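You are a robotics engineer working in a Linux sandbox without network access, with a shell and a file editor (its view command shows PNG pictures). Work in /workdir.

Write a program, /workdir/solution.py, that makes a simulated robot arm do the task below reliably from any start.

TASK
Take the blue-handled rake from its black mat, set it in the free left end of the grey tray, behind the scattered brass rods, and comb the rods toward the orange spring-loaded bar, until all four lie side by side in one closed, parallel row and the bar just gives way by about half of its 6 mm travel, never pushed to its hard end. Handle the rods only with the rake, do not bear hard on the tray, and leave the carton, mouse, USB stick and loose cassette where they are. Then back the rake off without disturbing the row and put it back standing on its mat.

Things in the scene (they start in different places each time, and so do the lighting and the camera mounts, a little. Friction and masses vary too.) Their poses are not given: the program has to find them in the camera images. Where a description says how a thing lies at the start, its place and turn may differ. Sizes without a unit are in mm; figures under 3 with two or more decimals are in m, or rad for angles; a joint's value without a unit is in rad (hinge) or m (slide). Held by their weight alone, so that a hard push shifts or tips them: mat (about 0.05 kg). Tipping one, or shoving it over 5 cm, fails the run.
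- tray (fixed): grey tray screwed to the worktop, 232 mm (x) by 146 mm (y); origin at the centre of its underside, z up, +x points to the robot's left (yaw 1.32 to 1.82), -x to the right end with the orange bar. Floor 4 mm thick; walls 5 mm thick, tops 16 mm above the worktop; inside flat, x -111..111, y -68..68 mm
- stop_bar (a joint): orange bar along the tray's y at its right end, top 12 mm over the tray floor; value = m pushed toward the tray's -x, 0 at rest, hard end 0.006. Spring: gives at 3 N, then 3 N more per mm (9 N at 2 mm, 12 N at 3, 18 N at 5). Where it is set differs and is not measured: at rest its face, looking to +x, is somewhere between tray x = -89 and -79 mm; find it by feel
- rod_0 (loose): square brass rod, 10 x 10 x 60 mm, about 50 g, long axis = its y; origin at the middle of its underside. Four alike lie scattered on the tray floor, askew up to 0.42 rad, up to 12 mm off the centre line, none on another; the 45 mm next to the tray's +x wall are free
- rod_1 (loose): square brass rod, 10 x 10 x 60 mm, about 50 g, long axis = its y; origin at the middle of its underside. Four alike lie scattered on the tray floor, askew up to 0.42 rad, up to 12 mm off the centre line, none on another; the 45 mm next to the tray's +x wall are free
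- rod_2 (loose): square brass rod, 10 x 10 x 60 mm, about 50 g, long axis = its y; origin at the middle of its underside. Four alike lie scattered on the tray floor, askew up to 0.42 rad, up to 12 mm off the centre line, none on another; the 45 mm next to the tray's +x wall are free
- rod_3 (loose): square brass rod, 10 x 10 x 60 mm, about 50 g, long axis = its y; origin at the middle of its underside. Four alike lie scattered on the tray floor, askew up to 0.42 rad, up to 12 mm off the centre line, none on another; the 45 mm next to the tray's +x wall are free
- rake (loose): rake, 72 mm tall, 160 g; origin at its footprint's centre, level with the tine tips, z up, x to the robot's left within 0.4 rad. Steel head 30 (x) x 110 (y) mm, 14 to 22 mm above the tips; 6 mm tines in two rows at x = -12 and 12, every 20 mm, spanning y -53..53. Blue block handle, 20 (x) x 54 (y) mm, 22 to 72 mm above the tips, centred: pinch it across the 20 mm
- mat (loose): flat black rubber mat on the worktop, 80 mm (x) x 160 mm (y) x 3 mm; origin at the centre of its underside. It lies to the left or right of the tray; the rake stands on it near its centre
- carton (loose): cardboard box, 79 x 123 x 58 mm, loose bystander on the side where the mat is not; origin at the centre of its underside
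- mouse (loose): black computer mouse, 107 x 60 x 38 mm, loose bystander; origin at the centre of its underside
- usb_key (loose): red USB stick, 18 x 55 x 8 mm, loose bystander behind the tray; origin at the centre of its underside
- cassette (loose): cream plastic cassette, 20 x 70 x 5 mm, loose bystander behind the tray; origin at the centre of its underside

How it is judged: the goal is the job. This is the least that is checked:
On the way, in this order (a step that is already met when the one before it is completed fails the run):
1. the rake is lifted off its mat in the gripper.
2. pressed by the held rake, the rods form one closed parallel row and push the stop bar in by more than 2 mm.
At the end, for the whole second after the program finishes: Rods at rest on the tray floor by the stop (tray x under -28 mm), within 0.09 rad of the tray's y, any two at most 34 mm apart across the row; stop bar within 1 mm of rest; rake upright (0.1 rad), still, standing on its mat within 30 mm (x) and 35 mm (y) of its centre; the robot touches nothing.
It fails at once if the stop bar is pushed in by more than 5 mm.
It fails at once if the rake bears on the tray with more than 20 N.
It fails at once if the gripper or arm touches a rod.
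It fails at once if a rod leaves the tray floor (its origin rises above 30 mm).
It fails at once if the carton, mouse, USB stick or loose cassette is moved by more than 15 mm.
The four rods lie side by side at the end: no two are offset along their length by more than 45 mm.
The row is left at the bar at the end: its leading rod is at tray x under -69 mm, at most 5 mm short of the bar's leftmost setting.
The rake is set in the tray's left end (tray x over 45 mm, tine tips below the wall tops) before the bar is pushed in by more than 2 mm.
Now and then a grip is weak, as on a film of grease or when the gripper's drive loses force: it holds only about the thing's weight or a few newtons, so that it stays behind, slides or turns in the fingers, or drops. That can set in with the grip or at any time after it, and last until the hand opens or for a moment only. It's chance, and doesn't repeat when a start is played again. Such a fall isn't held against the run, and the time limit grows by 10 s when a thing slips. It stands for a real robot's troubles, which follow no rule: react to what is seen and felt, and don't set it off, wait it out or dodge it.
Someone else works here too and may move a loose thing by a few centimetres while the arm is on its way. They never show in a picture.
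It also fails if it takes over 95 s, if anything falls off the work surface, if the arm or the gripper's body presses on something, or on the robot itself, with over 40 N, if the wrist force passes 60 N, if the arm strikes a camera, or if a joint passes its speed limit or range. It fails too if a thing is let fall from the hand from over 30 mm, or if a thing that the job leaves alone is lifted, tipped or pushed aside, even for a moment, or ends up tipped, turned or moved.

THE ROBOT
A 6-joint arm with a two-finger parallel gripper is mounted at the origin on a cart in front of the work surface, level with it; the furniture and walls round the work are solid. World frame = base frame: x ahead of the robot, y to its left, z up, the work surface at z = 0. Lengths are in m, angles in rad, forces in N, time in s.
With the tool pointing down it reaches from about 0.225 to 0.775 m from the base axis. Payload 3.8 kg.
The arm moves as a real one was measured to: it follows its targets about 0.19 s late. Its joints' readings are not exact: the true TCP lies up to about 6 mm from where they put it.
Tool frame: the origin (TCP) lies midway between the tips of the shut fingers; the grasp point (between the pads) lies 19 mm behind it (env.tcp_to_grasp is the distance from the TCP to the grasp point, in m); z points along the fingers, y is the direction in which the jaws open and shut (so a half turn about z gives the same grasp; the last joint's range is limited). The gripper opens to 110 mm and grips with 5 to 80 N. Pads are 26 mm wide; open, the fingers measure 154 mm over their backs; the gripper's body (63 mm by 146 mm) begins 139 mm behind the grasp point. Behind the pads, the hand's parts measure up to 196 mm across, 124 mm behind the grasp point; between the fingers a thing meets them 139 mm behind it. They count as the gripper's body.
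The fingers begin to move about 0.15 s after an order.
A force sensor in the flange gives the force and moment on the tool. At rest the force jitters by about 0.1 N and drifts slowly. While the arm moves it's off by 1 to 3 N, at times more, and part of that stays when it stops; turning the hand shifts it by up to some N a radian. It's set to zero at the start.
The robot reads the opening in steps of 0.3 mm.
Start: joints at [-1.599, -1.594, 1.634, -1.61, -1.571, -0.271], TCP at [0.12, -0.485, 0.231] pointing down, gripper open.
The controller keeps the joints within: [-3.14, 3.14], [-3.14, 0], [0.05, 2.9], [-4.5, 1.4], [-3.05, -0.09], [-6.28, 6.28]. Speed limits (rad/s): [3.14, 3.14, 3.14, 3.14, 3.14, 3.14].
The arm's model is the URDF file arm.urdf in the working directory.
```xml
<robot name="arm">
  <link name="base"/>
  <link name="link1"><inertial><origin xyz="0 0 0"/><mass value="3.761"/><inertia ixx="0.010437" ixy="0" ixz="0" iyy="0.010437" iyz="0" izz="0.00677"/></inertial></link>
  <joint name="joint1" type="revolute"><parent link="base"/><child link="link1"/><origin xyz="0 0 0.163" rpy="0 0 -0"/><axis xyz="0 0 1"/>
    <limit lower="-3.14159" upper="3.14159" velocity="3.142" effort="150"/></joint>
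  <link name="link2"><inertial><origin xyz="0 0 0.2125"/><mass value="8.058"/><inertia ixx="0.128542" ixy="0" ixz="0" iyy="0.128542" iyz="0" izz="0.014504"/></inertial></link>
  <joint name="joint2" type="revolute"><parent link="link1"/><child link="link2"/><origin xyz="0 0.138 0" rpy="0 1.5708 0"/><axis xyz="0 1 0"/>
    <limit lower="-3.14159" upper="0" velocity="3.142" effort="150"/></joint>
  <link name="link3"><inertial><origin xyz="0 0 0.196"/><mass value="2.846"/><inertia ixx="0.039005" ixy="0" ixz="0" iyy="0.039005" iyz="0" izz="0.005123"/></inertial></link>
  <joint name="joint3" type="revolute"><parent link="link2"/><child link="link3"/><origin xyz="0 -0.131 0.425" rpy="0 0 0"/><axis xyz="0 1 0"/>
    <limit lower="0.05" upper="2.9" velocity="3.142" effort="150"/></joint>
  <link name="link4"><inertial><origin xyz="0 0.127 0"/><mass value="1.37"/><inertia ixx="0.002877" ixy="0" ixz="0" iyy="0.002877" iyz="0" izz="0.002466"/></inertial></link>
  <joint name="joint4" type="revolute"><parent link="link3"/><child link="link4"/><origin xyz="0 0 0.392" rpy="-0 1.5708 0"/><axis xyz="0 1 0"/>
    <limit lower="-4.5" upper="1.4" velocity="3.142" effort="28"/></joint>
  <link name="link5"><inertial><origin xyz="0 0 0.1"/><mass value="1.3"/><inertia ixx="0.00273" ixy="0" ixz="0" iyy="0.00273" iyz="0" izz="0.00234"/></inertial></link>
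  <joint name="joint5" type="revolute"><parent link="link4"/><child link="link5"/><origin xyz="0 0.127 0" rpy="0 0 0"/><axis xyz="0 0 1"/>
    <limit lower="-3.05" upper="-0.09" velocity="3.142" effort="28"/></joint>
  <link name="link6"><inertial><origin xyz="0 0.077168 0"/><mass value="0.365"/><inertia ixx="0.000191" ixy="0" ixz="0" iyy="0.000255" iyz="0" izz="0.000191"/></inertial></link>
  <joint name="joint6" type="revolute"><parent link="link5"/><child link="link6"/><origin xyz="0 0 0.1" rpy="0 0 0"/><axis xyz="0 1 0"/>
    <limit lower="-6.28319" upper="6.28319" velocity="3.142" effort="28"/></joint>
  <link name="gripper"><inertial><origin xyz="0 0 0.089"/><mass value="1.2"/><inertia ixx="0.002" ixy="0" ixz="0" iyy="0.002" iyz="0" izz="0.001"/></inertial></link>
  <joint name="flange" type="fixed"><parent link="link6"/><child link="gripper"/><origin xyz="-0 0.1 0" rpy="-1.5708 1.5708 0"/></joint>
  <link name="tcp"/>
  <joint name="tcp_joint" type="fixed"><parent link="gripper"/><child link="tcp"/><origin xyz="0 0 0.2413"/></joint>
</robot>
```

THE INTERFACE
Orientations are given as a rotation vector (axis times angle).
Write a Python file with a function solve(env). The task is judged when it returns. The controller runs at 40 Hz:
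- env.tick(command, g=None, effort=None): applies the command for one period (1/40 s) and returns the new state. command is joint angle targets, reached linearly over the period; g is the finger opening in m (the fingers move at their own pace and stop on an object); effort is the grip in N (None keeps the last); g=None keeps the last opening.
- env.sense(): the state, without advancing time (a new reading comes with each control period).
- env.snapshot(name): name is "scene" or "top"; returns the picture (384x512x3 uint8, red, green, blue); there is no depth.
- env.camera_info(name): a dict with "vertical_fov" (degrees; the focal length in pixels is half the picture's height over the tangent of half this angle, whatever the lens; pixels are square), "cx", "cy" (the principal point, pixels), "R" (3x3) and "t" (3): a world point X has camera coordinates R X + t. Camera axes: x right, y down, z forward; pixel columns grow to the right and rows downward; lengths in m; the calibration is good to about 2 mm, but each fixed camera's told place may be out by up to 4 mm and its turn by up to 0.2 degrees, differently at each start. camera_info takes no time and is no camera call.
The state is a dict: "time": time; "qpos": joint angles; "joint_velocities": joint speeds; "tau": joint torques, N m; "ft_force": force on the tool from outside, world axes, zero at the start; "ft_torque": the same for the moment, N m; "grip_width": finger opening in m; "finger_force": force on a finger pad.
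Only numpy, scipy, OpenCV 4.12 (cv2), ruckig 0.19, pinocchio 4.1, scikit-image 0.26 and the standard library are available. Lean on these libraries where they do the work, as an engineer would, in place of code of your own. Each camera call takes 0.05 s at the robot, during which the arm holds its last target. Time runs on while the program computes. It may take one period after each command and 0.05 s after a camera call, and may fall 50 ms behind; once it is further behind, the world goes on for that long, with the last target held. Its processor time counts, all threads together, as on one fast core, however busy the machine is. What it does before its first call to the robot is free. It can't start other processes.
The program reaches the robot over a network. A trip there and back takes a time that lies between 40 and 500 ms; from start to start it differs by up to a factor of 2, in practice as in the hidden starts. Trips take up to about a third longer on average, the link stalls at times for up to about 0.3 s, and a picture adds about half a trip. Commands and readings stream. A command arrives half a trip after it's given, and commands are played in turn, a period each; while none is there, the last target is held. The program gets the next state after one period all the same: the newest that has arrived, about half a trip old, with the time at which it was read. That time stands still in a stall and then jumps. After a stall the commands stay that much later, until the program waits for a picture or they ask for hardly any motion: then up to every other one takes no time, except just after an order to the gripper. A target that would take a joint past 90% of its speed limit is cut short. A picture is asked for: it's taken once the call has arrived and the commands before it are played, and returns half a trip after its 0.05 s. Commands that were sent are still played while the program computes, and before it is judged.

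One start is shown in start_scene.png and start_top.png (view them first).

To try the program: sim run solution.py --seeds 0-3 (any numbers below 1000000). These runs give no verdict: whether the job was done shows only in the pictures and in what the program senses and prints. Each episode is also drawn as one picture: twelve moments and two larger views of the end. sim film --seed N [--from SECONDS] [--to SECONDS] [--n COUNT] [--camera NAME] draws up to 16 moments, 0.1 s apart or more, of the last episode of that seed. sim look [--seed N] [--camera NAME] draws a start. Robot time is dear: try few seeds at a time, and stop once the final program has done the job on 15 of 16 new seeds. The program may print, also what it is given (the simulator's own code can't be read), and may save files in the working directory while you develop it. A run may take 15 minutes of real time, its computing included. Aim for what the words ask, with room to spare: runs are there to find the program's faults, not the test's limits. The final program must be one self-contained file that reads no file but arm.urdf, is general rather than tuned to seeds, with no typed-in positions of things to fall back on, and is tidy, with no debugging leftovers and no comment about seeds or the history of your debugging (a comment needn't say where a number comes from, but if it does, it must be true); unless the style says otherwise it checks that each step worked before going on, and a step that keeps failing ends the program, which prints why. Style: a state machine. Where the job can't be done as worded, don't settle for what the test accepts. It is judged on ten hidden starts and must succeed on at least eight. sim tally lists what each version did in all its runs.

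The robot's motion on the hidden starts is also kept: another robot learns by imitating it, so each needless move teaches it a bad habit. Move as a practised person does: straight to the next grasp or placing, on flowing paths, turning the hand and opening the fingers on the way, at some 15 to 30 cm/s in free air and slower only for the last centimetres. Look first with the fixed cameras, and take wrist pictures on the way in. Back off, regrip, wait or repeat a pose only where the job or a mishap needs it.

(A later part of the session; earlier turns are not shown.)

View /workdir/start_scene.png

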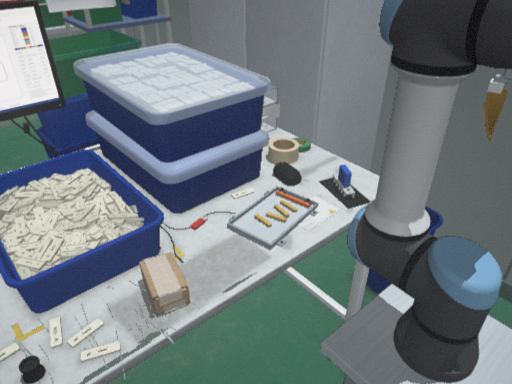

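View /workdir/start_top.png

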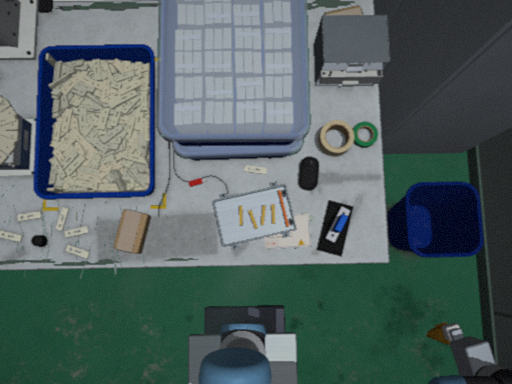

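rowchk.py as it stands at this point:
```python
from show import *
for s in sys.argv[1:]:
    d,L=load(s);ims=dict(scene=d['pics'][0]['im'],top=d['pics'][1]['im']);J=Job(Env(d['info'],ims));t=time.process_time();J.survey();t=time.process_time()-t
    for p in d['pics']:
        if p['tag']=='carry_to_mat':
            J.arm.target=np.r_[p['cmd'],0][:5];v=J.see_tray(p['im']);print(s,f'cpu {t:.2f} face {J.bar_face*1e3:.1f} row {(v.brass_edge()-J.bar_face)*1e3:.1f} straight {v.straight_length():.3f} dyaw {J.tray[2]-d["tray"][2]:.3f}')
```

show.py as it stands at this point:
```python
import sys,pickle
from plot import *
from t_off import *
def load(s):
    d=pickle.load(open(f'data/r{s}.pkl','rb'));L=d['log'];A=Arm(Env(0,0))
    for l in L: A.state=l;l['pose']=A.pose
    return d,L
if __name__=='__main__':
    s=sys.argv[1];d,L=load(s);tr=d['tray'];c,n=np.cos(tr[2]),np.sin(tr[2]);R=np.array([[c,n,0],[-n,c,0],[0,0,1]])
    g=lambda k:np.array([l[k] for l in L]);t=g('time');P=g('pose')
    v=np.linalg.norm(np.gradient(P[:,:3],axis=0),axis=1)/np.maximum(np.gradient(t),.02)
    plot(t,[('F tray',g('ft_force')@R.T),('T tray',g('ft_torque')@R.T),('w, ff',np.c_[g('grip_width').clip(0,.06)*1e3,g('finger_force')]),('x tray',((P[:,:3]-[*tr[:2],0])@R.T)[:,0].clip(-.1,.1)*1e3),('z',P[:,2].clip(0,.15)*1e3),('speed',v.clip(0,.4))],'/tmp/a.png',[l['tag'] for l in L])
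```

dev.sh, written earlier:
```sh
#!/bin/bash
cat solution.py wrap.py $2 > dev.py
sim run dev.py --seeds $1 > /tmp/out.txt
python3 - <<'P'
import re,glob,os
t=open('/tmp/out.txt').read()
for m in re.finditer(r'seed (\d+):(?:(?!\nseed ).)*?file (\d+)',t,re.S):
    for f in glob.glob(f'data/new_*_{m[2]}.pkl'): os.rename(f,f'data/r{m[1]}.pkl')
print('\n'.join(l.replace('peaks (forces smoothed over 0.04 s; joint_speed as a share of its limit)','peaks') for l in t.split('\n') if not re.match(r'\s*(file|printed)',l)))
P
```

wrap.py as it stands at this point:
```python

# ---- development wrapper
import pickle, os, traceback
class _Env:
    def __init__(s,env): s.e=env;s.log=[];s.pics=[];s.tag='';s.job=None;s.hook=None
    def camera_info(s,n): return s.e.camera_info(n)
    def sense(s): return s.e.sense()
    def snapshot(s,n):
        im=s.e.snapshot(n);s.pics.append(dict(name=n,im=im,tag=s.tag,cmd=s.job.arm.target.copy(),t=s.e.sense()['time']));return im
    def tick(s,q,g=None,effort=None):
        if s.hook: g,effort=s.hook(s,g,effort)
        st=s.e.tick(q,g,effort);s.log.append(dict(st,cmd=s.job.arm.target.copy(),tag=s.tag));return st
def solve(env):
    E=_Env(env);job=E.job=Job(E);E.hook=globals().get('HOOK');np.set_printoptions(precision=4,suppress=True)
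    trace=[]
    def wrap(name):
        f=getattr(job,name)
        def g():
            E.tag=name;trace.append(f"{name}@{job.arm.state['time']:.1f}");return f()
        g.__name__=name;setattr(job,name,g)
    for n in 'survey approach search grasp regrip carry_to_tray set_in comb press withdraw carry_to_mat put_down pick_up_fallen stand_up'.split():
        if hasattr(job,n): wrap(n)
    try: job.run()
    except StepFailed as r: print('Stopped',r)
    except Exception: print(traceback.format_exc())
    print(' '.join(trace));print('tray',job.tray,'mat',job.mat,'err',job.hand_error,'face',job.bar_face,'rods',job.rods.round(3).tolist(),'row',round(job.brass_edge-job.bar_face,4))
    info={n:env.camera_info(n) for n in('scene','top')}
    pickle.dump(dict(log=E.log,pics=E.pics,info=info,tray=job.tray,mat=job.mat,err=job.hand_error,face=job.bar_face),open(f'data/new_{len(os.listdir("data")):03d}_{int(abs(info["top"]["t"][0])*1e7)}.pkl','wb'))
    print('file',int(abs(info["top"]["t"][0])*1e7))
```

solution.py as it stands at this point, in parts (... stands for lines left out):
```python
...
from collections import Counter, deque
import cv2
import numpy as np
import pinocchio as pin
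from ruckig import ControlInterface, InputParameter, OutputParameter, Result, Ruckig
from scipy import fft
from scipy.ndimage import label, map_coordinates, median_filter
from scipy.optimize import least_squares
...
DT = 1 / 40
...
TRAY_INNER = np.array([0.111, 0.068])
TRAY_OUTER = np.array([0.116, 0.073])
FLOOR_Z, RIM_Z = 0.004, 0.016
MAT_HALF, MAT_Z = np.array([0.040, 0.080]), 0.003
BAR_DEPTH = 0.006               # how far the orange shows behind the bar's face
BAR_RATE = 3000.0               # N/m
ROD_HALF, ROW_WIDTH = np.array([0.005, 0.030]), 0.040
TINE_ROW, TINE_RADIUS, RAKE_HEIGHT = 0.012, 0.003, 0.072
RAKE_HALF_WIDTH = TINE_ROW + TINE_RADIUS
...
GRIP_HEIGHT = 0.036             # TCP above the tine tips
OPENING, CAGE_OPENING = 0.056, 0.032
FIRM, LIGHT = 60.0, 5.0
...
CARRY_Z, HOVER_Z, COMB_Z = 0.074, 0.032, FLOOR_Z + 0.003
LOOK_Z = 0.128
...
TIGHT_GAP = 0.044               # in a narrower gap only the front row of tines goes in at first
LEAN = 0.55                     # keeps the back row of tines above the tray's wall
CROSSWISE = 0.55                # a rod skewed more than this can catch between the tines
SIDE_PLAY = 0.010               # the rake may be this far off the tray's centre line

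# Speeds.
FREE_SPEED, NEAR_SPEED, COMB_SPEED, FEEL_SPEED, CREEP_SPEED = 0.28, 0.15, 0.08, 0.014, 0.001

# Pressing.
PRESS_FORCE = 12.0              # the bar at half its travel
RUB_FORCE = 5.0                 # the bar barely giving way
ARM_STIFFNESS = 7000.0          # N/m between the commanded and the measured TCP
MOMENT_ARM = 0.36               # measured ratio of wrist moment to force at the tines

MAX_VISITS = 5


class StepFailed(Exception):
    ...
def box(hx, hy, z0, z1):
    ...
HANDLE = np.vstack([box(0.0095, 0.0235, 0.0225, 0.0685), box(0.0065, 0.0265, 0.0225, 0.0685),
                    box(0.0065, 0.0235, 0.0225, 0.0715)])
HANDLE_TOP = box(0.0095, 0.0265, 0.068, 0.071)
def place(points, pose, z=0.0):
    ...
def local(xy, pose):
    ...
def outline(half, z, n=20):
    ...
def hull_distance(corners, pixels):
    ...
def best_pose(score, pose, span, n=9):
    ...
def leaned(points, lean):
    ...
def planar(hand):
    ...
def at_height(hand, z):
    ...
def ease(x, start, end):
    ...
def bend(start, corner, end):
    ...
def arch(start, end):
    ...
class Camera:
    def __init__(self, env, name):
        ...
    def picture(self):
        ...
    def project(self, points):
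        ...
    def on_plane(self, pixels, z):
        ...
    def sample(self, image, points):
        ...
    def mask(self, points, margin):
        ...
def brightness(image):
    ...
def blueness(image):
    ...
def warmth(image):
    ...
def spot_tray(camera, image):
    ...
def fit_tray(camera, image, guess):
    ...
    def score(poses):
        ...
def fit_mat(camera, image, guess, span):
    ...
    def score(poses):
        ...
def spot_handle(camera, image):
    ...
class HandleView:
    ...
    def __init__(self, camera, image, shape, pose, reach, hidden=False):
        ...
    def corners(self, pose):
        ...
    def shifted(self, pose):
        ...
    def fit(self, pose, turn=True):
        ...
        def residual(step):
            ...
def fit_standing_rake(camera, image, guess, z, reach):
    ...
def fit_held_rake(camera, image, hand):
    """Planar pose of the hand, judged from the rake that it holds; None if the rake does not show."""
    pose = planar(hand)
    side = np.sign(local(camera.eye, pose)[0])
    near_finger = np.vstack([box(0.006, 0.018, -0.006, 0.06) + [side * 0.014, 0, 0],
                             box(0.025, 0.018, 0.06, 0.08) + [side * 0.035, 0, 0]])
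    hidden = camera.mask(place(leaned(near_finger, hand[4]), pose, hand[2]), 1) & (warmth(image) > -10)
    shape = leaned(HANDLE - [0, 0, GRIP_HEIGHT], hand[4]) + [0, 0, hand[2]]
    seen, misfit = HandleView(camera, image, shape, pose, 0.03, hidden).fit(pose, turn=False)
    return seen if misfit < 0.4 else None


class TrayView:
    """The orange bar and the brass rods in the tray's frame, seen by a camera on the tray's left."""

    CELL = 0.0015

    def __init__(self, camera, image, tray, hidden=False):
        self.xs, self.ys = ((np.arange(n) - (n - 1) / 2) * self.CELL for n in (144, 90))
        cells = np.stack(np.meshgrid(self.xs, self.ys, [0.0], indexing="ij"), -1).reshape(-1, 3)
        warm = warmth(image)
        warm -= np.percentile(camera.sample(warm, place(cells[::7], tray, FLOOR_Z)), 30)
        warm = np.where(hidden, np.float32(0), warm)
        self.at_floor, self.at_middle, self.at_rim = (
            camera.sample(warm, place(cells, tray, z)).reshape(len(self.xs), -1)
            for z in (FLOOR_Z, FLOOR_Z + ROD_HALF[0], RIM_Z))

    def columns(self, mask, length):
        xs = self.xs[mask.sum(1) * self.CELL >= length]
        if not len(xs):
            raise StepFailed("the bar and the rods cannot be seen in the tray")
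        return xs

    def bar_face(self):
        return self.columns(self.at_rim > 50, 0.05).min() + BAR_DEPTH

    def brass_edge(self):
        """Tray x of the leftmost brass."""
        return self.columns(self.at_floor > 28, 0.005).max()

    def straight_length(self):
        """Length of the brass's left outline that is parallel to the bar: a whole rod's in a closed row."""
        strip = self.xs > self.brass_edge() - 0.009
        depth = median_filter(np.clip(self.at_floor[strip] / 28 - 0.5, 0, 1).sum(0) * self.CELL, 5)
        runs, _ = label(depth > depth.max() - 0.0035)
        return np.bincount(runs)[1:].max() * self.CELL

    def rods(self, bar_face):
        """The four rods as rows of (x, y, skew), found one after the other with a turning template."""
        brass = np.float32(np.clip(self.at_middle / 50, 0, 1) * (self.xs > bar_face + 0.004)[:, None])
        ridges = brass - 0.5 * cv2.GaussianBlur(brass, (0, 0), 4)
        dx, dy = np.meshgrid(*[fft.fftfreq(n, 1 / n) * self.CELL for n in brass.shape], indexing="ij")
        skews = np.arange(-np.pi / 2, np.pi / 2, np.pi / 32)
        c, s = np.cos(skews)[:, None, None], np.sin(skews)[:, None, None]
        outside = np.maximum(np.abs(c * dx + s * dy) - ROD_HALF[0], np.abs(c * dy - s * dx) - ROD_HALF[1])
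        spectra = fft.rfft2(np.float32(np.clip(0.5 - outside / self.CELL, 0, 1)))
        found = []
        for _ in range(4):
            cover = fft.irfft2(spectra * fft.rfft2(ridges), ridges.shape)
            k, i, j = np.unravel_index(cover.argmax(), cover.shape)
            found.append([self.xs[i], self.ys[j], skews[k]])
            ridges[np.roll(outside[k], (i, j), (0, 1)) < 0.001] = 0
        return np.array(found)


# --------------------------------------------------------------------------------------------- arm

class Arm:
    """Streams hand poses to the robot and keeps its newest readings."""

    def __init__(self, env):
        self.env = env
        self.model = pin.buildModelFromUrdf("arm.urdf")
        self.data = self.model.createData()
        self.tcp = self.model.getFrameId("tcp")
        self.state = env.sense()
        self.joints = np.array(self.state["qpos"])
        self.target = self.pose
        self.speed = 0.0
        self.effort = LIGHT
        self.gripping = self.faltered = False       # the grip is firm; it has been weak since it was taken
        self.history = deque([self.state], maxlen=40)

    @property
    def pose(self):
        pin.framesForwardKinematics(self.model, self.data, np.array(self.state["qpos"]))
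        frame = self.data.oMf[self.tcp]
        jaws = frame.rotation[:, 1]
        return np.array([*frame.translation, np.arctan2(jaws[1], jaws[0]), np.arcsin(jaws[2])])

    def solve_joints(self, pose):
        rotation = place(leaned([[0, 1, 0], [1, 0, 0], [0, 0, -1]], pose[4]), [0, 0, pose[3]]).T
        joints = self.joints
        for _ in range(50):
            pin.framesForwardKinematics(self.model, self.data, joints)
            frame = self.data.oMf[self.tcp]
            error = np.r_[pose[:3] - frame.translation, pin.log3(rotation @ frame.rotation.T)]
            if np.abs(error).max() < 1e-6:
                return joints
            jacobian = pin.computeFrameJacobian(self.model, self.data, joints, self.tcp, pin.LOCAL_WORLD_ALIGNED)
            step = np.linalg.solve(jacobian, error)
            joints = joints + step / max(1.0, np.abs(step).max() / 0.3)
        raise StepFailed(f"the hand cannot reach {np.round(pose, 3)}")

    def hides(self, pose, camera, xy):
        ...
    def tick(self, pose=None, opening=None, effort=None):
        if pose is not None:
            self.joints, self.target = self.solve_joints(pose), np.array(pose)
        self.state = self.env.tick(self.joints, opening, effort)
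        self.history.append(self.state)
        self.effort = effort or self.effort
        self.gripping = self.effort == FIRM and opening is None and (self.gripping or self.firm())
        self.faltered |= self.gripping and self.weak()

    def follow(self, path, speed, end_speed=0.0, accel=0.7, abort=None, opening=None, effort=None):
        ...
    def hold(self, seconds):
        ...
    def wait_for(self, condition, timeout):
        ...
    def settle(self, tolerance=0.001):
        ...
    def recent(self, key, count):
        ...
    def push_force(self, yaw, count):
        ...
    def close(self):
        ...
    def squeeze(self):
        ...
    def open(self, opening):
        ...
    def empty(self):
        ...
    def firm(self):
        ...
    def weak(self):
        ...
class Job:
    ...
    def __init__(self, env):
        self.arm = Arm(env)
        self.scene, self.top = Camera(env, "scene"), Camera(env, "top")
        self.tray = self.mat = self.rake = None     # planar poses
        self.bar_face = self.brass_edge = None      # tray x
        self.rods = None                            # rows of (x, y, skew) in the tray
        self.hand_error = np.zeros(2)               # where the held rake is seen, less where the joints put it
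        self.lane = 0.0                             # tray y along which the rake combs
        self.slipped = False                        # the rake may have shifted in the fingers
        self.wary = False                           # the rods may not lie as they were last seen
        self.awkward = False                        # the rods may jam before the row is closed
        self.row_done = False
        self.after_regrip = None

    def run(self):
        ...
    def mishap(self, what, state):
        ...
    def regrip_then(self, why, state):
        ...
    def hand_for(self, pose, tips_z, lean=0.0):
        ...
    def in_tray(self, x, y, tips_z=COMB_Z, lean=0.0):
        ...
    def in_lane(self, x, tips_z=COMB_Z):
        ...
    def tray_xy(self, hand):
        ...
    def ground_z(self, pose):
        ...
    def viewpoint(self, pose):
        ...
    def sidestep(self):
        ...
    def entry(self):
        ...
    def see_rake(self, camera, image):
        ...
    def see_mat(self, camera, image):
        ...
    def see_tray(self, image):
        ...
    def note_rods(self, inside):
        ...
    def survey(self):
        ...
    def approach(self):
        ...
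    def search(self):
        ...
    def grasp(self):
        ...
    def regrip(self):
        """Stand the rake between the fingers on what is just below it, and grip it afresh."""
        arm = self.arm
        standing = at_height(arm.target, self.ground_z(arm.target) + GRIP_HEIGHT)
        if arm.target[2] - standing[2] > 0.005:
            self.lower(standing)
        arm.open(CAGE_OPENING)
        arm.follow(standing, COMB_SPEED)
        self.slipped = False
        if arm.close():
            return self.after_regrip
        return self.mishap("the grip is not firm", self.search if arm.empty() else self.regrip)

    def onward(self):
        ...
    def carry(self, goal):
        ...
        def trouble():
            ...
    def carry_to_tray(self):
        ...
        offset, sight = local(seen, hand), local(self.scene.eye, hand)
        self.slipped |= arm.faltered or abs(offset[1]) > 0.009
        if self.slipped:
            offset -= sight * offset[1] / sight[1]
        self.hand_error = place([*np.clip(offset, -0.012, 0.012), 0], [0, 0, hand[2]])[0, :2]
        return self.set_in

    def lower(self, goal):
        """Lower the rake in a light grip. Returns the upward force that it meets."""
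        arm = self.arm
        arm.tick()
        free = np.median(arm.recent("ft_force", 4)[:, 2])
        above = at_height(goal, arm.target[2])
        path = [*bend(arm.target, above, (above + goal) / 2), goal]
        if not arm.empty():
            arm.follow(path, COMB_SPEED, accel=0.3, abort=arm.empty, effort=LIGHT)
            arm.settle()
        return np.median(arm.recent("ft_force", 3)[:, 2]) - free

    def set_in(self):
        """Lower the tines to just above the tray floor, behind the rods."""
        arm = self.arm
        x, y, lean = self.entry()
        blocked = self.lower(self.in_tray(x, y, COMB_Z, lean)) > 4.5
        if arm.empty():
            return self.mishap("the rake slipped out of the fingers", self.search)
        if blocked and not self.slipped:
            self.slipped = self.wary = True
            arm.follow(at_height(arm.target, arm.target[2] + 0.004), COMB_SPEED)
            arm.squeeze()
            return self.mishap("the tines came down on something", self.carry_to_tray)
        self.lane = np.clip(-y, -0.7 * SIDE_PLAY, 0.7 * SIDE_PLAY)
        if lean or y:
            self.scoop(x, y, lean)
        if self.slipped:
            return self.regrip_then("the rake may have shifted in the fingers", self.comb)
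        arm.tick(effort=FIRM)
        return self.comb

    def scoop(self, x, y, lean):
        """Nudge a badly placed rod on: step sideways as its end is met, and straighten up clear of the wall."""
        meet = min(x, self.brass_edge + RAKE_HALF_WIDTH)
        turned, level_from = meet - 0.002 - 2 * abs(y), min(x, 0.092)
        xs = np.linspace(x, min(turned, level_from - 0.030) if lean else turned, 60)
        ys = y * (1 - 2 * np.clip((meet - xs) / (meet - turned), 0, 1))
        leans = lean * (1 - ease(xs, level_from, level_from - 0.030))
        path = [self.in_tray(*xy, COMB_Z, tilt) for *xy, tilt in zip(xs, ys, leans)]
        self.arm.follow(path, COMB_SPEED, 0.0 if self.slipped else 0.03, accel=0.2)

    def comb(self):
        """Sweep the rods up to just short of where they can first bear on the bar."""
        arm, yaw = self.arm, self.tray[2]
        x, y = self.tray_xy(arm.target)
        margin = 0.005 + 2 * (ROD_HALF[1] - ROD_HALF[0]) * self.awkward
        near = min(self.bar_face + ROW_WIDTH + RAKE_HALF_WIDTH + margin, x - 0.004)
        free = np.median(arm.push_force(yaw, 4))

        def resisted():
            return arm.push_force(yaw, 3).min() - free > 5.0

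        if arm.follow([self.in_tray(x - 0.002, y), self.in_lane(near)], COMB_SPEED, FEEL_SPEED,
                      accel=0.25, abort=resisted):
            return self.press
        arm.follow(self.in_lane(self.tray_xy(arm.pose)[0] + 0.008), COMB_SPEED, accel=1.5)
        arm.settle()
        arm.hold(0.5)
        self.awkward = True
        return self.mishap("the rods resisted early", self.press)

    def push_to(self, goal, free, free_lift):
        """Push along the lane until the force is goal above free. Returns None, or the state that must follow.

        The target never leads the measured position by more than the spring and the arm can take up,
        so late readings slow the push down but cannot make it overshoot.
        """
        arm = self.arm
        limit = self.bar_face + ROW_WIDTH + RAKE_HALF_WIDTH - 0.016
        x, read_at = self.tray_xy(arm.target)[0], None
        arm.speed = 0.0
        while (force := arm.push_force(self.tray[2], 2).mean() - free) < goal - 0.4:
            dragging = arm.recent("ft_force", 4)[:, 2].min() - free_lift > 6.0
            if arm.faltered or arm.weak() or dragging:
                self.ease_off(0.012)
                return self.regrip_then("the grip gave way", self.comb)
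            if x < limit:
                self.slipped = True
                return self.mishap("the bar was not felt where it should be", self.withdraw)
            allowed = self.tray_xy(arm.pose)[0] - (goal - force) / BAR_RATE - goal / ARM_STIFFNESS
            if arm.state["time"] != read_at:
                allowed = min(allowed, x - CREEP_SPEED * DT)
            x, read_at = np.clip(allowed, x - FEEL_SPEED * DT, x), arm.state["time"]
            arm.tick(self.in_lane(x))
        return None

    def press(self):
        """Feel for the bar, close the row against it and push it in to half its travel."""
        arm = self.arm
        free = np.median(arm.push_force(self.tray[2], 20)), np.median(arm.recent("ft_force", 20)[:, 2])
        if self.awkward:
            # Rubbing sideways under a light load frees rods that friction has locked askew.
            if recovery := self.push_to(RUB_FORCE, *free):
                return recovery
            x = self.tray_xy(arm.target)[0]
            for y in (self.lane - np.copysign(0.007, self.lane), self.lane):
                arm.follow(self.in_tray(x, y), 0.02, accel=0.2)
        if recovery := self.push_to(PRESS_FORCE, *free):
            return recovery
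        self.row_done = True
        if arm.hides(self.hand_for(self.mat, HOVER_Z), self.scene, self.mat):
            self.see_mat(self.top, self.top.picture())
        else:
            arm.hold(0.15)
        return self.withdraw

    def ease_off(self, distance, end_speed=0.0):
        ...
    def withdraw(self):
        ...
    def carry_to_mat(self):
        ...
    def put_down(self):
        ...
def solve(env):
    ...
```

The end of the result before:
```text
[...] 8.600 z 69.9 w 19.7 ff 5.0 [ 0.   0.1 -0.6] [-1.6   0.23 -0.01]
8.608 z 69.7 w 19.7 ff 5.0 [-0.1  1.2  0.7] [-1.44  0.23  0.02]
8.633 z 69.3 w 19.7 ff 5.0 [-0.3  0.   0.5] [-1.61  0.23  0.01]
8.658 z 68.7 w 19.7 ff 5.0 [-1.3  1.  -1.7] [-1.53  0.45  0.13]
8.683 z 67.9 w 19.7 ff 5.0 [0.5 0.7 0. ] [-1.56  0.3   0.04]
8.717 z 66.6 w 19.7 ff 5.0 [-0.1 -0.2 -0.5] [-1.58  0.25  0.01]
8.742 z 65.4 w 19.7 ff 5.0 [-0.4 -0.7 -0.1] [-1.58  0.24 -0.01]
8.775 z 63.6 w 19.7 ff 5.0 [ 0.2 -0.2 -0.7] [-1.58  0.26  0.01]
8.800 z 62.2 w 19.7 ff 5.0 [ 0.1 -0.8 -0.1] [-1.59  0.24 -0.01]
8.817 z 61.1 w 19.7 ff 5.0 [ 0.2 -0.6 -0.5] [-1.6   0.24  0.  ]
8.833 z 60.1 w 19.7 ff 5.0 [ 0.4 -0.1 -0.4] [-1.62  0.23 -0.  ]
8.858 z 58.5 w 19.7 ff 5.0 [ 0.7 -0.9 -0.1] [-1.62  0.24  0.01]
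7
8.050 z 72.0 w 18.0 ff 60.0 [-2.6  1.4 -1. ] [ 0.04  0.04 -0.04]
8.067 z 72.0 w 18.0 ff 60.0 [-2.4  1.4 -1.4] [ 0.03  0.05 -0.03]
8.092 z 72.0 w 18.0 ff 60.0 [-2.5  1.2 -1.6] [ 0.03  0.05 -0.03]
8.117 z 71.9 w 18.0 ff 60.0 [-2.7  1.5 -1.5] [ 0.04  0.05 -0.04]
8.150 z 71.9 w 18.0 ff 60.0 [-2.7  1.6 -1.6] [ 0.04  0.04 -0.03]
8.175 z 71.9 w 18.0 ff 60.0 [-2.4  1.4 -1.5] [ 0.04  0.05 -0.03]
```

```bash
cd /workdir; python3 - <<'E'
exec(open('edit.py').read())
rep("""        self.effort = LIGHT
""","""        self.effort = self.wanted_effort = FIRM
""")
rep("""        self.state = self.env.tick(self.joints, opening, effort)
        self.history.append(self.state)
        self.effort = effort or self.effort
""","""        # A grip is eased off in steps: let go at once, the fingers spring back and lose the handle.
        self.wanted_effort = effort or self.wanted_effort
        self.effort = max(self.wanted_effort, 0.7 * self.effort)
        self.state = self.env.tick(self.joints, opening, self.effort)
        self.history.append(self.state)
""")
rep("self.history = deque([self.state], maxlen=40)","self.history = deque([self.state], maxlen=80)")
between("    @property\n    def pose","    def solve_joints",'''    @property
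    def pose(self):
        return self.pose_in(self.state)

    def pose_in(self, state):
        pin.framesForwardKinematics(self.model, self.data, np.array(state["qpos"]))
        frame = self.data.oMf[self.tcp]
        jaws = frame.rotation[:, 1]
        return np.array([*frame.translation, np.arctan2(jaws[1], jaws[0]), np.arcsin(jaws[2])])

''')
rep("""        self.lane = 0.0 ""","""        self.hanging_force = 0.0                    # vertical force reading with the rake hanging free
        self.lane = 0.0 """)
between("    def lower(self, goal):","    def scoop(",'''    def lower(self, goal):
        """Lower the rake in a light grip. Returns how far above the goal it came to bear, or None."""
        arm = self.arm
        arm.tick()
        self.hanging_force = np.median(arm.recent("ft_force", 4)[:, 2])
        start, above = arm.state["time"], at_height(goal, arm.target[2])
        if not arm.empty():
            arm.follow([*bend(arm.target, above, (above + goal) / 2), goal], COMB_SPEED, accel=0.3,
                       abort=arm.empty, effort=LIGHT)
            arm.settle()
        if not self.bears(CONTACT_FORCE):
            return None
        first = next(state for state in arm.history
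                     if state["time"] >= start and state["ft_force"][2] > self.hanging_force + CONTACT_FORCE)
        return arm.pose_in(first)[2] - goal[2]

    def bears(self, force):
        """Whether something pushes the rake up by more than force."""
        return self.arm.recent("ft_force", 3)[:, 2].min() > self.hanging_force + force

    def set_in(self):
        """Lower the tines to just above the tray floor, behind the rods."""
        arm = self.arm
        x, y, lean = self.entry()
        contact = self.lower(self.in_tray(x, y, COMB_Z, lean))
        if arm.empty():
            return self.mishap("the rake slipped out of the fingers", self.search)
        if contact is not None and contact > 0.005 and not self.slipped:
            self.slipped = self.wary = self.awkward = True
            arm.follow(at_height(arm.target, arm.target[2] + 0.004), COMB_SPEED)
            arm.squeeze()
            return self.mishap("the tines came down on something", self.carry_to_tray)
        self.lane = np.clip(-y, -0.7 * SIDE_PLAY, 0.7 * SIDE_PLAY)
        if lean or y:
            self.scoop(x, y, lean)
        if self.slipped or self.bears(CONTACT_FORCE):
            return self.regrip_then("the rake has shifted in the fingers", self.comb)
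        arm.tick(effort=FIRM)
        return self.comb

''')
rep("""        standing = at_height(arm.target, self.ground_z(arm.target) + GRIP_HEIGHT)
""","""        arm.speed = 0.0
        standing = at_height(arm.target, self.ground_z(arm.target) + GRIP_HEIGHT)
""")
between("        def resisted():","        arm.follow(self.in_lane(self.tray_xy(arm.pose)[0] + 0.008)",'''        def resisted():
            return arm.push_force(yaw, 3).min() - free > 5.0 or self.bears(DRAG_FORCE)

        if arm.follow([self.in_tray(x - 0.002, y), self.in_lane(near)], COMB_SPEED, FEEL_SPEED,
                      accel=0.25, abort=resisted):
            return self.press
''')
rep('"the rods resisted early"','"the rake met resistance early"')
between("    def push_to(","        if arm.hides(self.hand_for(self.mat, HOVER_Z)",'''    def push_until(self, goal, free):
        """Push along the lane until the force is goal above free. Returns None, or the state that must follow.

        The target never leads the measured position by more than the spring and the arm take up at
        the pressing force, so late readings slow the push down but cannot make it overshoot.
        """
        arm = self.arm
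        limit = self.bar_face + ROW_WIDTH + RAKE_HALF_WIDTH - 0.016
        x, read_at = self.tray_xy(arm.target)[0], None
        arm.speed = 0.0
        while (force := arm.push_force(self.tray[2], 2).mean() - free) < goal - 0.4:
            if arm.faltered or arm.weak() or self.bears(DRAG_FORCE):
                self.ease_off(0.012)
                return self.regrip_then("the grip gave way", self.comb)
            if x < limit:
                self.slipped = True
                return self.mishap("the bar was not felt where it should be", self.withdraw)
            allowed = self.tray_xy(arm.pose)[0] - (PRESS_FORCE - force) / BAR_RATE - PRESS_FORCE / ARM_STIFFNESS
            if arm.state["time"] != read_at:
                allowed = min(allowed, x - CREEP_SPEED * DT)
            x, read_at = np.clip(allowed, x - FEEL_SPEED * DT, x), arm.state["time"]
            arm.tick(self.in_lane(x))
        return None

    def press(self):
        """Feel for the bar, close the row against it and push it in to half its travel."""
        arm = self.arm
        free = np.median(arm.push_force(self.tray[2], 20))
        if self.awkward:
            # Rubbing sideways under a light load frees rods that friction has locked askew.
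            if recovery := self.push_until(RUB_FORCE, free):
                return recovery
            x = self.tray_xy(arm.pose)[0] - RUB_FORCE / ARM_STIFFNESS
            arm.follow([self.in_lane(x), self.in_tray(x, self.lane - np.copysign(0.007, self.lane))], 0.025)
            arm.follow(self.in_lane(x), 0.025)
        if recovery := self.push_until(PRESS_FORCE, free):
            return recovery
        self.row_done = True
''')
rep("ARM_STIFFNESS = 7000.0","CONTACT_FORCE, DRAG_FORCE = 4.0, 6.0    # upward: the tines rest on something; they drag on the floor\nARM_STIFFNESS = 7000.0")
save()
E
cat >> rowchk.py <<'E'
            m=(v.at_middle>35)&(v.xs>J.bar_face+.004)[:,None];ys=v.ys[m.sum(0)>2];print('      offset',round((np.ptp(ys)-.064)*1e3),'y',ys[[0,-1]].round(3))
E
sed -i "s/,'row',round(job.brass_edge-job.bar_face,4)//" wrap.py
python3 rowchk.py 51 17 54 0; for s in 129 153 118 110; do ./dev.sh $s; done; python3 rowchk.py 129 153 118 110; python3 stats.py 129 153 118 110
```

View /tmp/c.png

```text
51 cpu 0.30 face -81.8 row 39.0 straight 0.063 dyaw 0.000
      offset 35 y [-0.05   0.049]
17 cpu 0.18 face -89.2 row 42.0 straight 0.063 dyaw -0.000
      offset 27 y [-0.053  0.038]
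54 cpu 0.27 face -90.8 row 40.5 straight 0.060 dyaw 0.003
      offset 24 y [-0.047  0.041]
0 cpu 0.27 face -81.8 row 40.5 straight 0.065 dyaw -0.003
      offset 21 y [-0.046  0.04 ]
seed 129: ran (25.01 s, 0.24 s of it while the program computed)
  peaks: {'wrist_N': 12.57, 'joint_speed': 0.62}
    Done: the row is closed at the bar and the rake is back on its mat.
    survey@0.0 approach@0.0 grasp@4.2 carry_to_tray@6.2 set_in@7.9 comb@10.8 press@11.5 withdraw@18.4 carry_to_mat@19.1 put_down@20.8
    tray [0.4847 0.0111 1.7719] mat [0.4507 0.2745 1.3069] err [-0.0004 -0.0042] face -0.08625 rods [[0.046, -0.022, -1.374], [0.008, 0.007, -0.295], [-0.061, 0.01, -0.295], [-0.032, -0.014, 0.393]]
seed 129 drawn, picture: /workdir/pics/film_25_129.png
1 run

seed 153: ran (26.53 s, 0.54 s of it while the program computed)
  peaks: {'wrist_N': 12.23, 'joint_speed': 0.19}
    5.5 s: the grip went weak
    Done: the row is closed at the bar and the rake is back on its mat.
    survey@0.0 approach@0.0 grasp@3.0 carry_to_tray@4.9 regrip@5.5 carry_to_tray@7.8 set_in@10.0 comb@12.9 press@13.6 withdraw@20.4 carry_to_mat@21.1 put_down@22.6
    tray [0.5028 0.007  1.7475] mat [ 0.4608 -0.2315  1.5146] err [0.0015 0.0004] face -0.08775 rods [[0.047, 0.016, 1.178], [0.005, -0.008, 0.295], [-0.026, 0.004, -0.098], [-0.065, 0.008, 0.393]]
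seed 153 drawn, picture: /workdir/pics/film_26_153.png
1 run

seed 118: ran (22.04 s, 0.72 s of it while the program computed)
  peaks: {'wrist_N': 12.91, 'joint_speed': 0.32}
    Done: the row is closed at the bar and the rake is back on its mat.
    survey@0.0 approach@0.0 grasp@4.8 carry_to_tray@6.9 set_in@9.0 comb@12.0 press@13.3 withdraw@15.1 carry_to_mat@15.9 put_down@17.7
    tray [0.4877 0.0398 1.4288] mat [0.4424 0.3497 1.5892] err [ 0.0009 -0.0008] face -0.08474999999999999 rods [[0.08, 0.011, -0.491], [-0.061, -0.004, -0.393], [-0.028, 0.001, 0.0], [0.007, -0.002, 0.196]]
seed 118 drawn, picture: /workdir/pics/film_27_118.png
1 run

seed 110: ran (31.51 s, 0.55 s of it while the program computed)
  peaks: {'wrist_N': 14.25, 'joint_speed': 0.19}
    17.7 s: the grip gave way
    19.8 s: the grip gave way
    Done: the row is closed at the bar and the rake is back on its mat.
    survey@0.0 approach@0.0 grasp@2.6 carry_to_tray@4.8 set_in@7.2 comb@10.0 press@10.6 regrip@17.7 comb@18.8 press@19.1 regrip@19.8 comb@21.0 press@21.3 withdraw@24.3 carry_to_mat@25.3 put_down@27.0
    tray [ 0.4984 -0.0189  1.5763] mat [ 0.4685 -0.3281  1.6063] err [-0.0005 -0.0025] face -0.08324999999999999 rods [[-0.025, -0.014, 0.0], [0.017, 0.001, 0.196], [-0.05, -0.008, 0.0], [0.059, -0.007, 0.687]]
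seed 110 drawn, picture: /workdir/pics/film_28_110.png
1 run

129 cpu 0.24 face -86.2 row 42.0 straight 0.060 dyaw 0.000
      offset 41 y [-0.05   0.055]
153 cpu 0.22 face -87.8 row 42.0 straight 0.060 dyaw 0.000
      offset 27 y [-0.04   0.052]
118 cpu 0.24 face -84.7 row 39.0 straight 0.061 dyaw 0.000
      offset 16 y [-0.035  0.044]
110 cpu 0.22 face -83.2 row 42.0 straight 0.061 dyaw 0.000
      offset 38 y [-0.049  0.053]
 129 contact dev   0.6  travel  4.4  Fmom  12.3 F  11.9 dFz  2.0 slope 2.51 t_press 7.1 Fz set_in -0.2 comb -0.7 put 1.6
 153 contact dev  -3.0  travel  4.9  Fmom  11.8 F  11.8 dFz  1.6 slope 2.32 t_press 7.0 Fz set_in 1.1 comb -0.9 put 1.0
 118 contact dev  -1.9  travel  4.2  Fmom  12.6 F  12.7 dFz  3.1 slope 2.50 t_press 2.1 Fz set_in -0.0 comb -0.2 put 2.1
 110 contact dev  -1.7  travel  4.4  Fmom  12.1 F  11.8 dFz  2.6 slope 2.40 t_press 3.4 Fz set_in 2.6 comb 2.5 put 5.0
```

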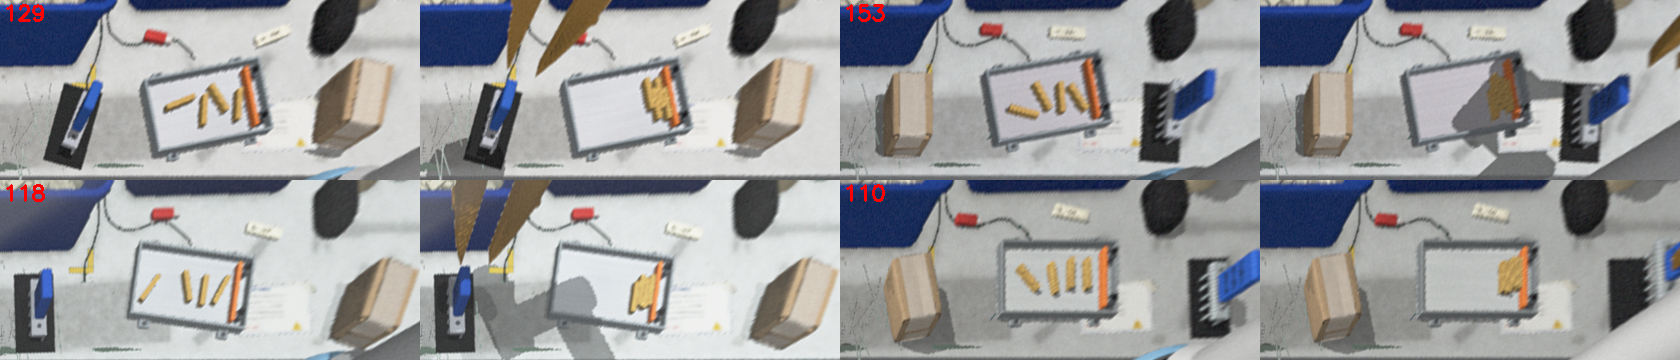

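```bash
cd /workdir; python3 show.py 129; cp /tmp/a.png /tmp/b.png; cat > ends.py <<'E'
import glob
from show import *
T=[]
for s in sys.argv[1:]:
    f=max(glob.glob(f'pics/film_*_{s}.png'),key=lambda f:int(f.split('_')[1]));d,L=load(s);im=cv2.imread(f)[675:,600:].copy()
    c=Camera(Env(d['info'],0),'scene');G=np.stack(np.meshgrid(np.arange(.0,-.125,-.0005),np.arange(-.085,.085,.0005),[.014]),-1)[:,:,0]
    uv=((c.project(place(G.reshape(-1,3),d['tray']))+.5)*600/512-.5).reshape(*G.shape[:2],2).astype('f');o=cv2.remap(im,uv[...,0],uv[...,1],cv2.INTER_CUBIC);cv2.putText(o,s,(3,20),0,.7,(0,0,255),2);T.append(o)
while len(T)%8 and len(T)>8:T.append(o*0)
cv2.imwrite('/tmp/c.png',np.vstack([np.hstack(T[i:i+8]) for i in range(0,len(T),8)]))
E
python3 ends.py 129 153 118 110 51 26;python3 show.py 110
```

View /tmp/a.png

View /tmp/c.png

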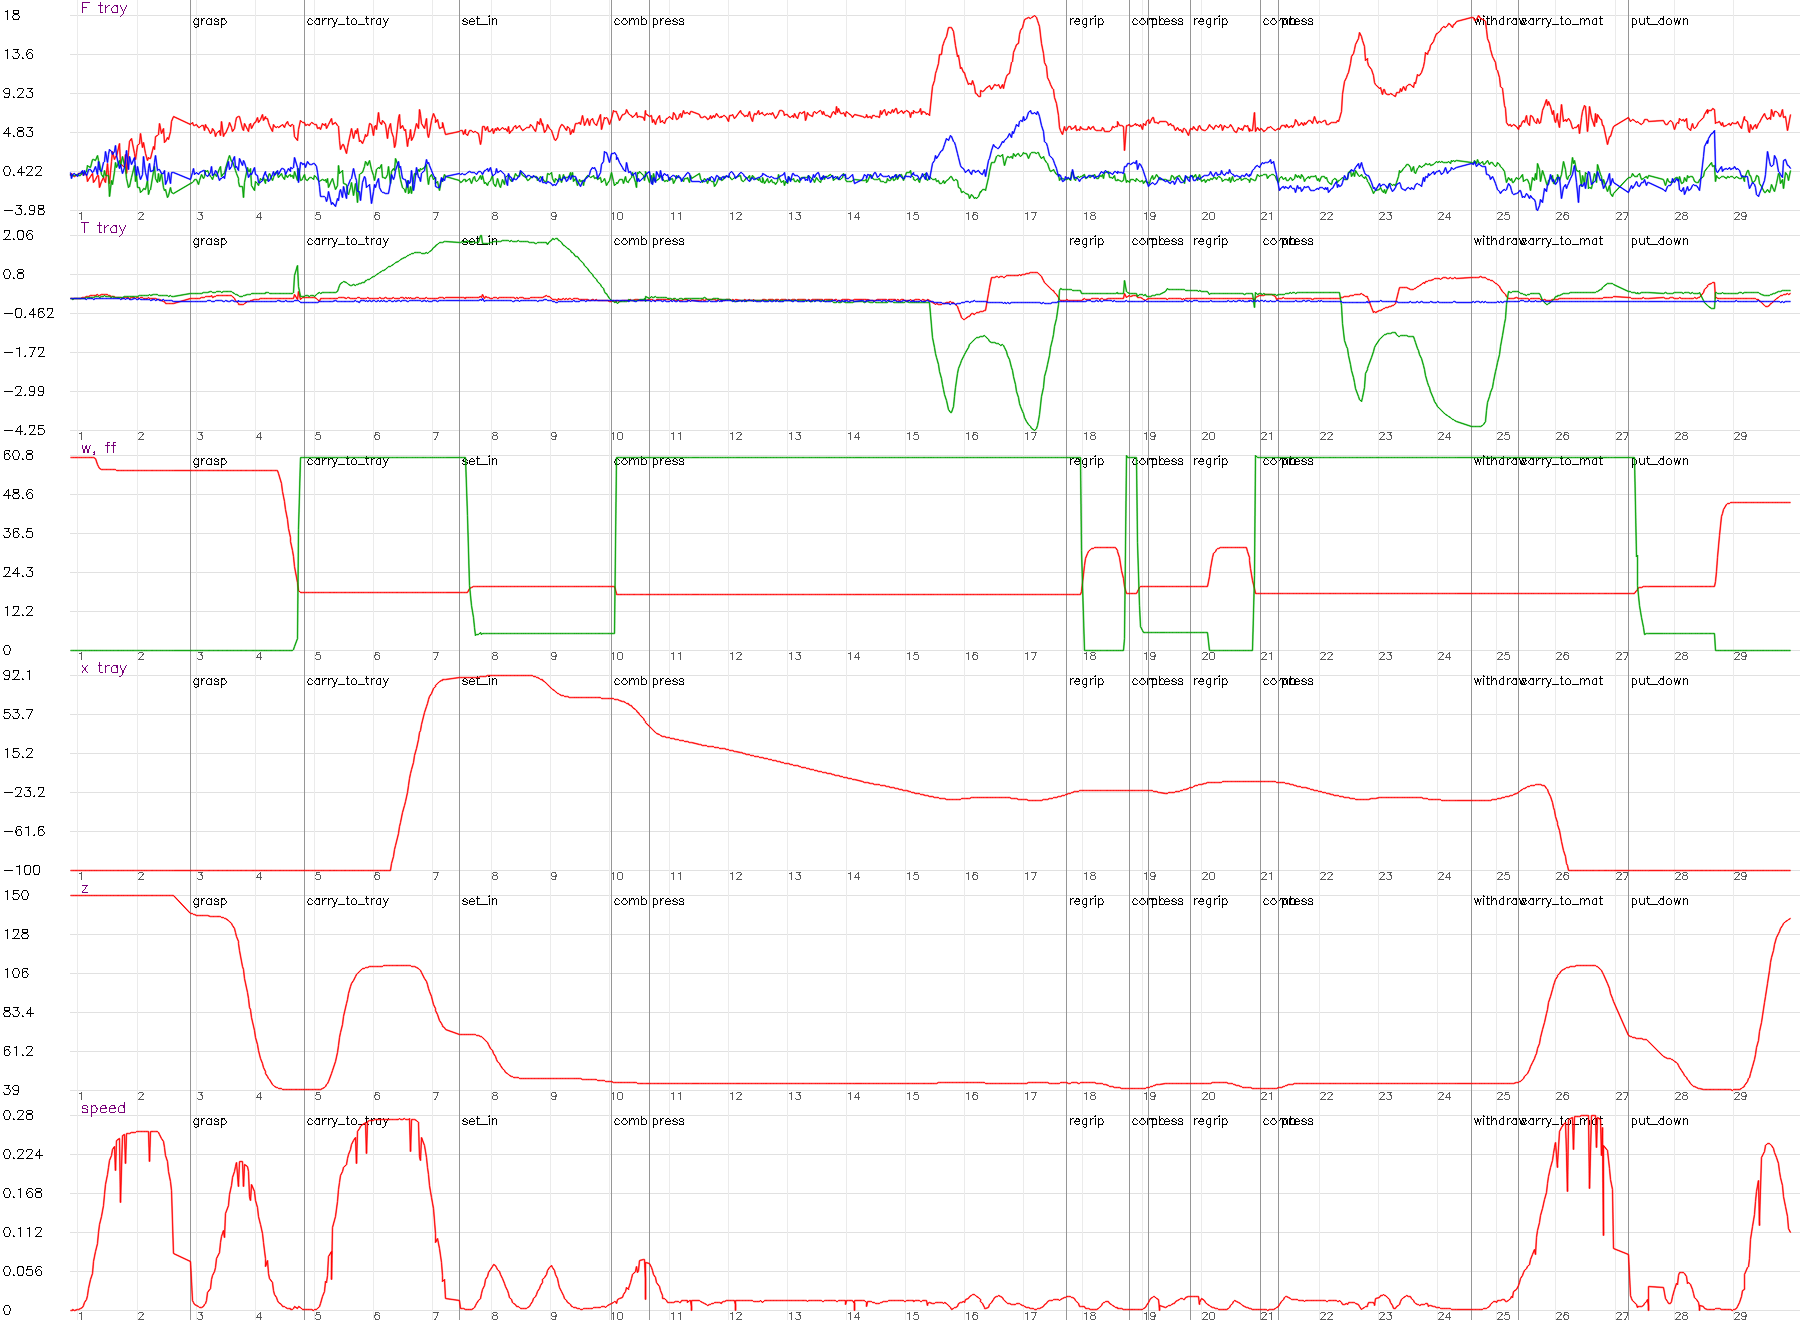

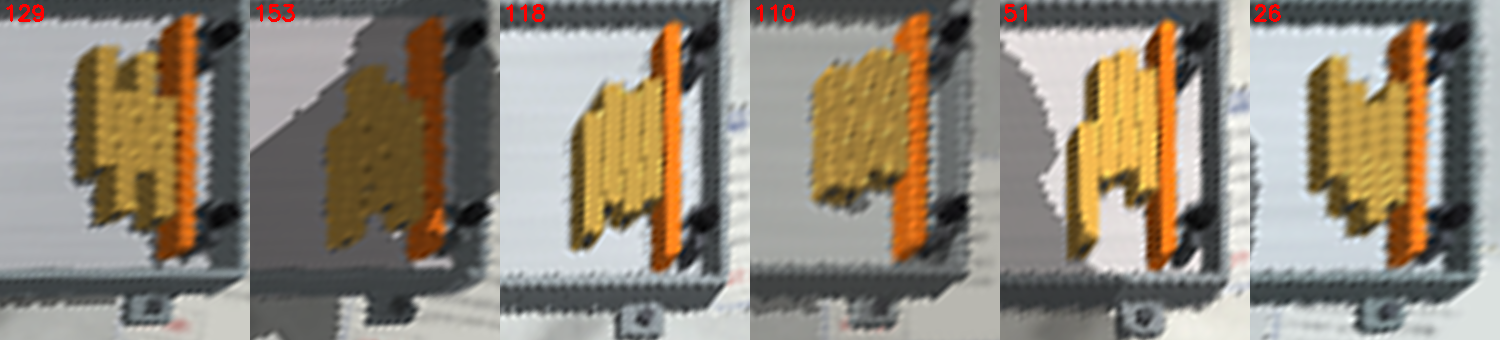

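```bash
cd /workdir; python3 - <<'E'
from show import *
import glob
d,L=load(110)
for l in L:
    if 7.5<l['time']<8.0: print(f"{l['time']:.3f} z {l['pose'][2]*1e3:.1f} w {l['grip_width']*1e3:.1f} ff {l['finger_force']:.2f}",l['ft_force'].round(1),l['ft_torque'].round(2))
for f in sorted(glob.glob('data/r*.pkl')):
    s=f[6:-4];d,L=load(s);ff=np.array([l['finger_force'] for l in L]);T=np.array([l['ft_torque'] for l in L]);t=np.array([l['time'] for l in L]);z=np.array([l['pose'][2] for l in L])
    d2=np.r_[0,np.linalg.norm(T[2:]-2*T[1:-1]+T[:-2],axis=1),0];o=[]
    for i in np.flatnonzero((ff[1:]<7)&(ff[:-1]>=7)&(ff[1:]>2))+1:
        j=i
        while j<len(L) and 2<ff[j]<7 and z[j]>.052:j+=1
        if j>i+3: k=i+d2[i:j].argmax();o.append(f"{L[i]['tag']} {d2[k]:.2f}@{t[k]-t[i]:.2f} ffstd {ff[i+3:j].std():.3f} w {L[j-1]['grip_width']*1e3:.1f}")
    print(s,o)
E
```

```text
7.525 z 70.6 w 18.0 ff 59.96 [0.5 4.6 0. ] [-1.83  0.02 -0.06]
7.550 z 70.5 w 18.0 ff 59.96 [0.5 5.1 0. ] [-1.84  0.01 -0.05]
7.558 z 70.5 w 18.0 ff 59.96 [0.7 4.7 0.1] [-1.83  0.03 -0.07]
7.583 z 70.5 w 18.0 ff 41.96 [0.7 4.4 0.2] [-1.88  0.01 -0.06]
7.625 z 70.5 w 19.1 ff 20.05 [0.3 5.  0.3] [-1.81  0.03 -0.07]
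7.650 z 70.5 w 19.4 ff 13.81 [1.  5.  0.2] [-1.82  0.03 -0.07]
7.683 z 70.4 w 19.7 ff 10.04 [0.3 4.7 0.2] [-1.85  0.02 -0.05]
7.708 z 70.4 w 19.7 ff 6.98 [0.2 4.9 0.2] [-1.83  0.02 -0.05]
7.725 z 70.4 w 19.7 ff 4.38 [0.7 4.9 0.1] [-1.82  0.03 -0.05]
7.750 z 70.3 w 19.7 ff 4.95 [0.7 4.8 0. ] [-1.81  0.04 -0.06]
7.775 z 70.1 w 19.7 ff 4.96 [0.5 4.7 0.3] [-1.81  0.02 -0.07]
7.808 z 69.6 w 19.7 ff 5.31 [0.1 3.4 0.3] [-2.03  0.05 -0.03]
7.825 z 69.3 w 19.7 ff 4.97 [0.5 4.  0.2] [-2.06  0.03 -0.05]
7.850 z 68.7 w 19.7 ff 4.99 [ 0.1  5.5 -0. ] [-1.8   0.12 -0.01]
7.883 z 67.7 w 19.7 ff 5.00 [0.9 5.4 0.5] [-1.78 -0.02 -0.09]
7.900 z 67.0 w 19.7 ff 5.00 [0.9 5.  0.5] [-1.8   0.05 -0.04]
7.925 z 65.9 w 19.7 ff 5.00 [1.1 5.4 0.7] [-1.8   0.04 -0.05]
7.950 z 64.6 w 19.7 ff 5.00 [0.8 4.9 0.3] [-1.79  0.02 -0.06]
7.983 z 62.7 w 19.7 ff 5.00 [0.6 4.9 0.8] [-1.81  0.01 -0.07]
0 ['set_in 0.14@0.00 ffstd 0.000 w 19.7', 'put_down 0.06@0.00 ffstd 0.000 w 19.7']
1 ['set_in 0.05@0.00 ffstd 0.000 w 19.7', 'put_down 0.29@0.00 ffstd 0.000 w 19.7']
10 ['set_in 0.09@0.00 ffstd 0.000 w 19.7', 'put_down 0.29@0.00 ffstd 0.000 w 19.7']
11 ['regrip 0.06@0.00 ffstd 0.000 w 19.7', 'set_in 0.16@0.00 ffstd 0.000 w 19.7', 'put_down 0.12@0.00 ffstd 0.000 w 19.7']
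110 ['set_in 0.36@0.14 ffstd 0.078 w 19.7', 'put_down 0.04@0.55 ffstd 0.000 w 19.7']
118 ['set_in 0.06@0.22 ffstd 0.000 w 19.7', 'put_down 0.04@0.00 ffstd 0.000 w 19.7']
129 ['set_in 0.14@0.00 ffstd 0.000 w 19.7', 'put_down 0.04@0.13 ffstd 0.000 w 19.7']
153 ['set_in 0.07@0.31 ffstd 0.000 w 19.7', 'put_down 0.05@0.29 ffstd 0.000 w 19.7']
17 ['set_in 0.66@0.00 ffstd 0.000 w 19.7', 'put_down 0.53@0.00 ffstd 0.000 w 19.7']
2 ['set_in 0.63@0.00 ffstd 0.000 w 19.7', 'put_down 0.65@0.00 ffstd 0.000 w 19.7']
26 ['set_in 0.56@0.00 ffstd 0.007 w 19.7', 'set_in 0.25@0.00 ffstd 0.000 w 19.7', 'put_down 0.05@0.27 ffstd 0.000 w 19.7']
3 ['set_in 0.16@0.00 ffstd 0.000 w 19.7', 'put_down 0.18@0.00 ffstd 0.000 w 19.7']
4 ['set_in 0.51@0.00 ffstd 0.000 w 19.7', 'put_down 0.47@0.00 ffstd 0.011 w 19.7']
5 ['set_in 0.50@0.00 ffstd 0.000 w 19.7', 'put_down 0.64@0.00 ffstd 0.000 w 19.7']
51 ['set_in 0.43@0.26 ffstd 0.012 w 19.7', 'put_down 0.06@0.52 ffstd 0.000 w 19.7']
54 ['set_in 0.19@0.00 ffstd 0.000 w 19.7', 'put_down 0.51@0.00 ffstd 0.000 w 19.7']
6 ['set_in 0.16@0.00 ffstd 0.000 w 19.7', 'put_down 0.12@0.00 ffstd 0.000 w 19.7']
7 ['set_in 0.36@0.00 ffstd 0.000 w 19.7', 'put_down 0.18@0.00 ffstd 0.002 w 19.7']
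8 ['set_in 0.29@0.00 ffstd 0.000 w 19.7', 'put_down 0.45@0.00 ffstd 0.000 w 19.7']
9 ['set_in 0.56@0.00 ffstd 0.000 w 19.7', 'put_down 0.12@0.00 ffstd 0.021 w 19.7']
```

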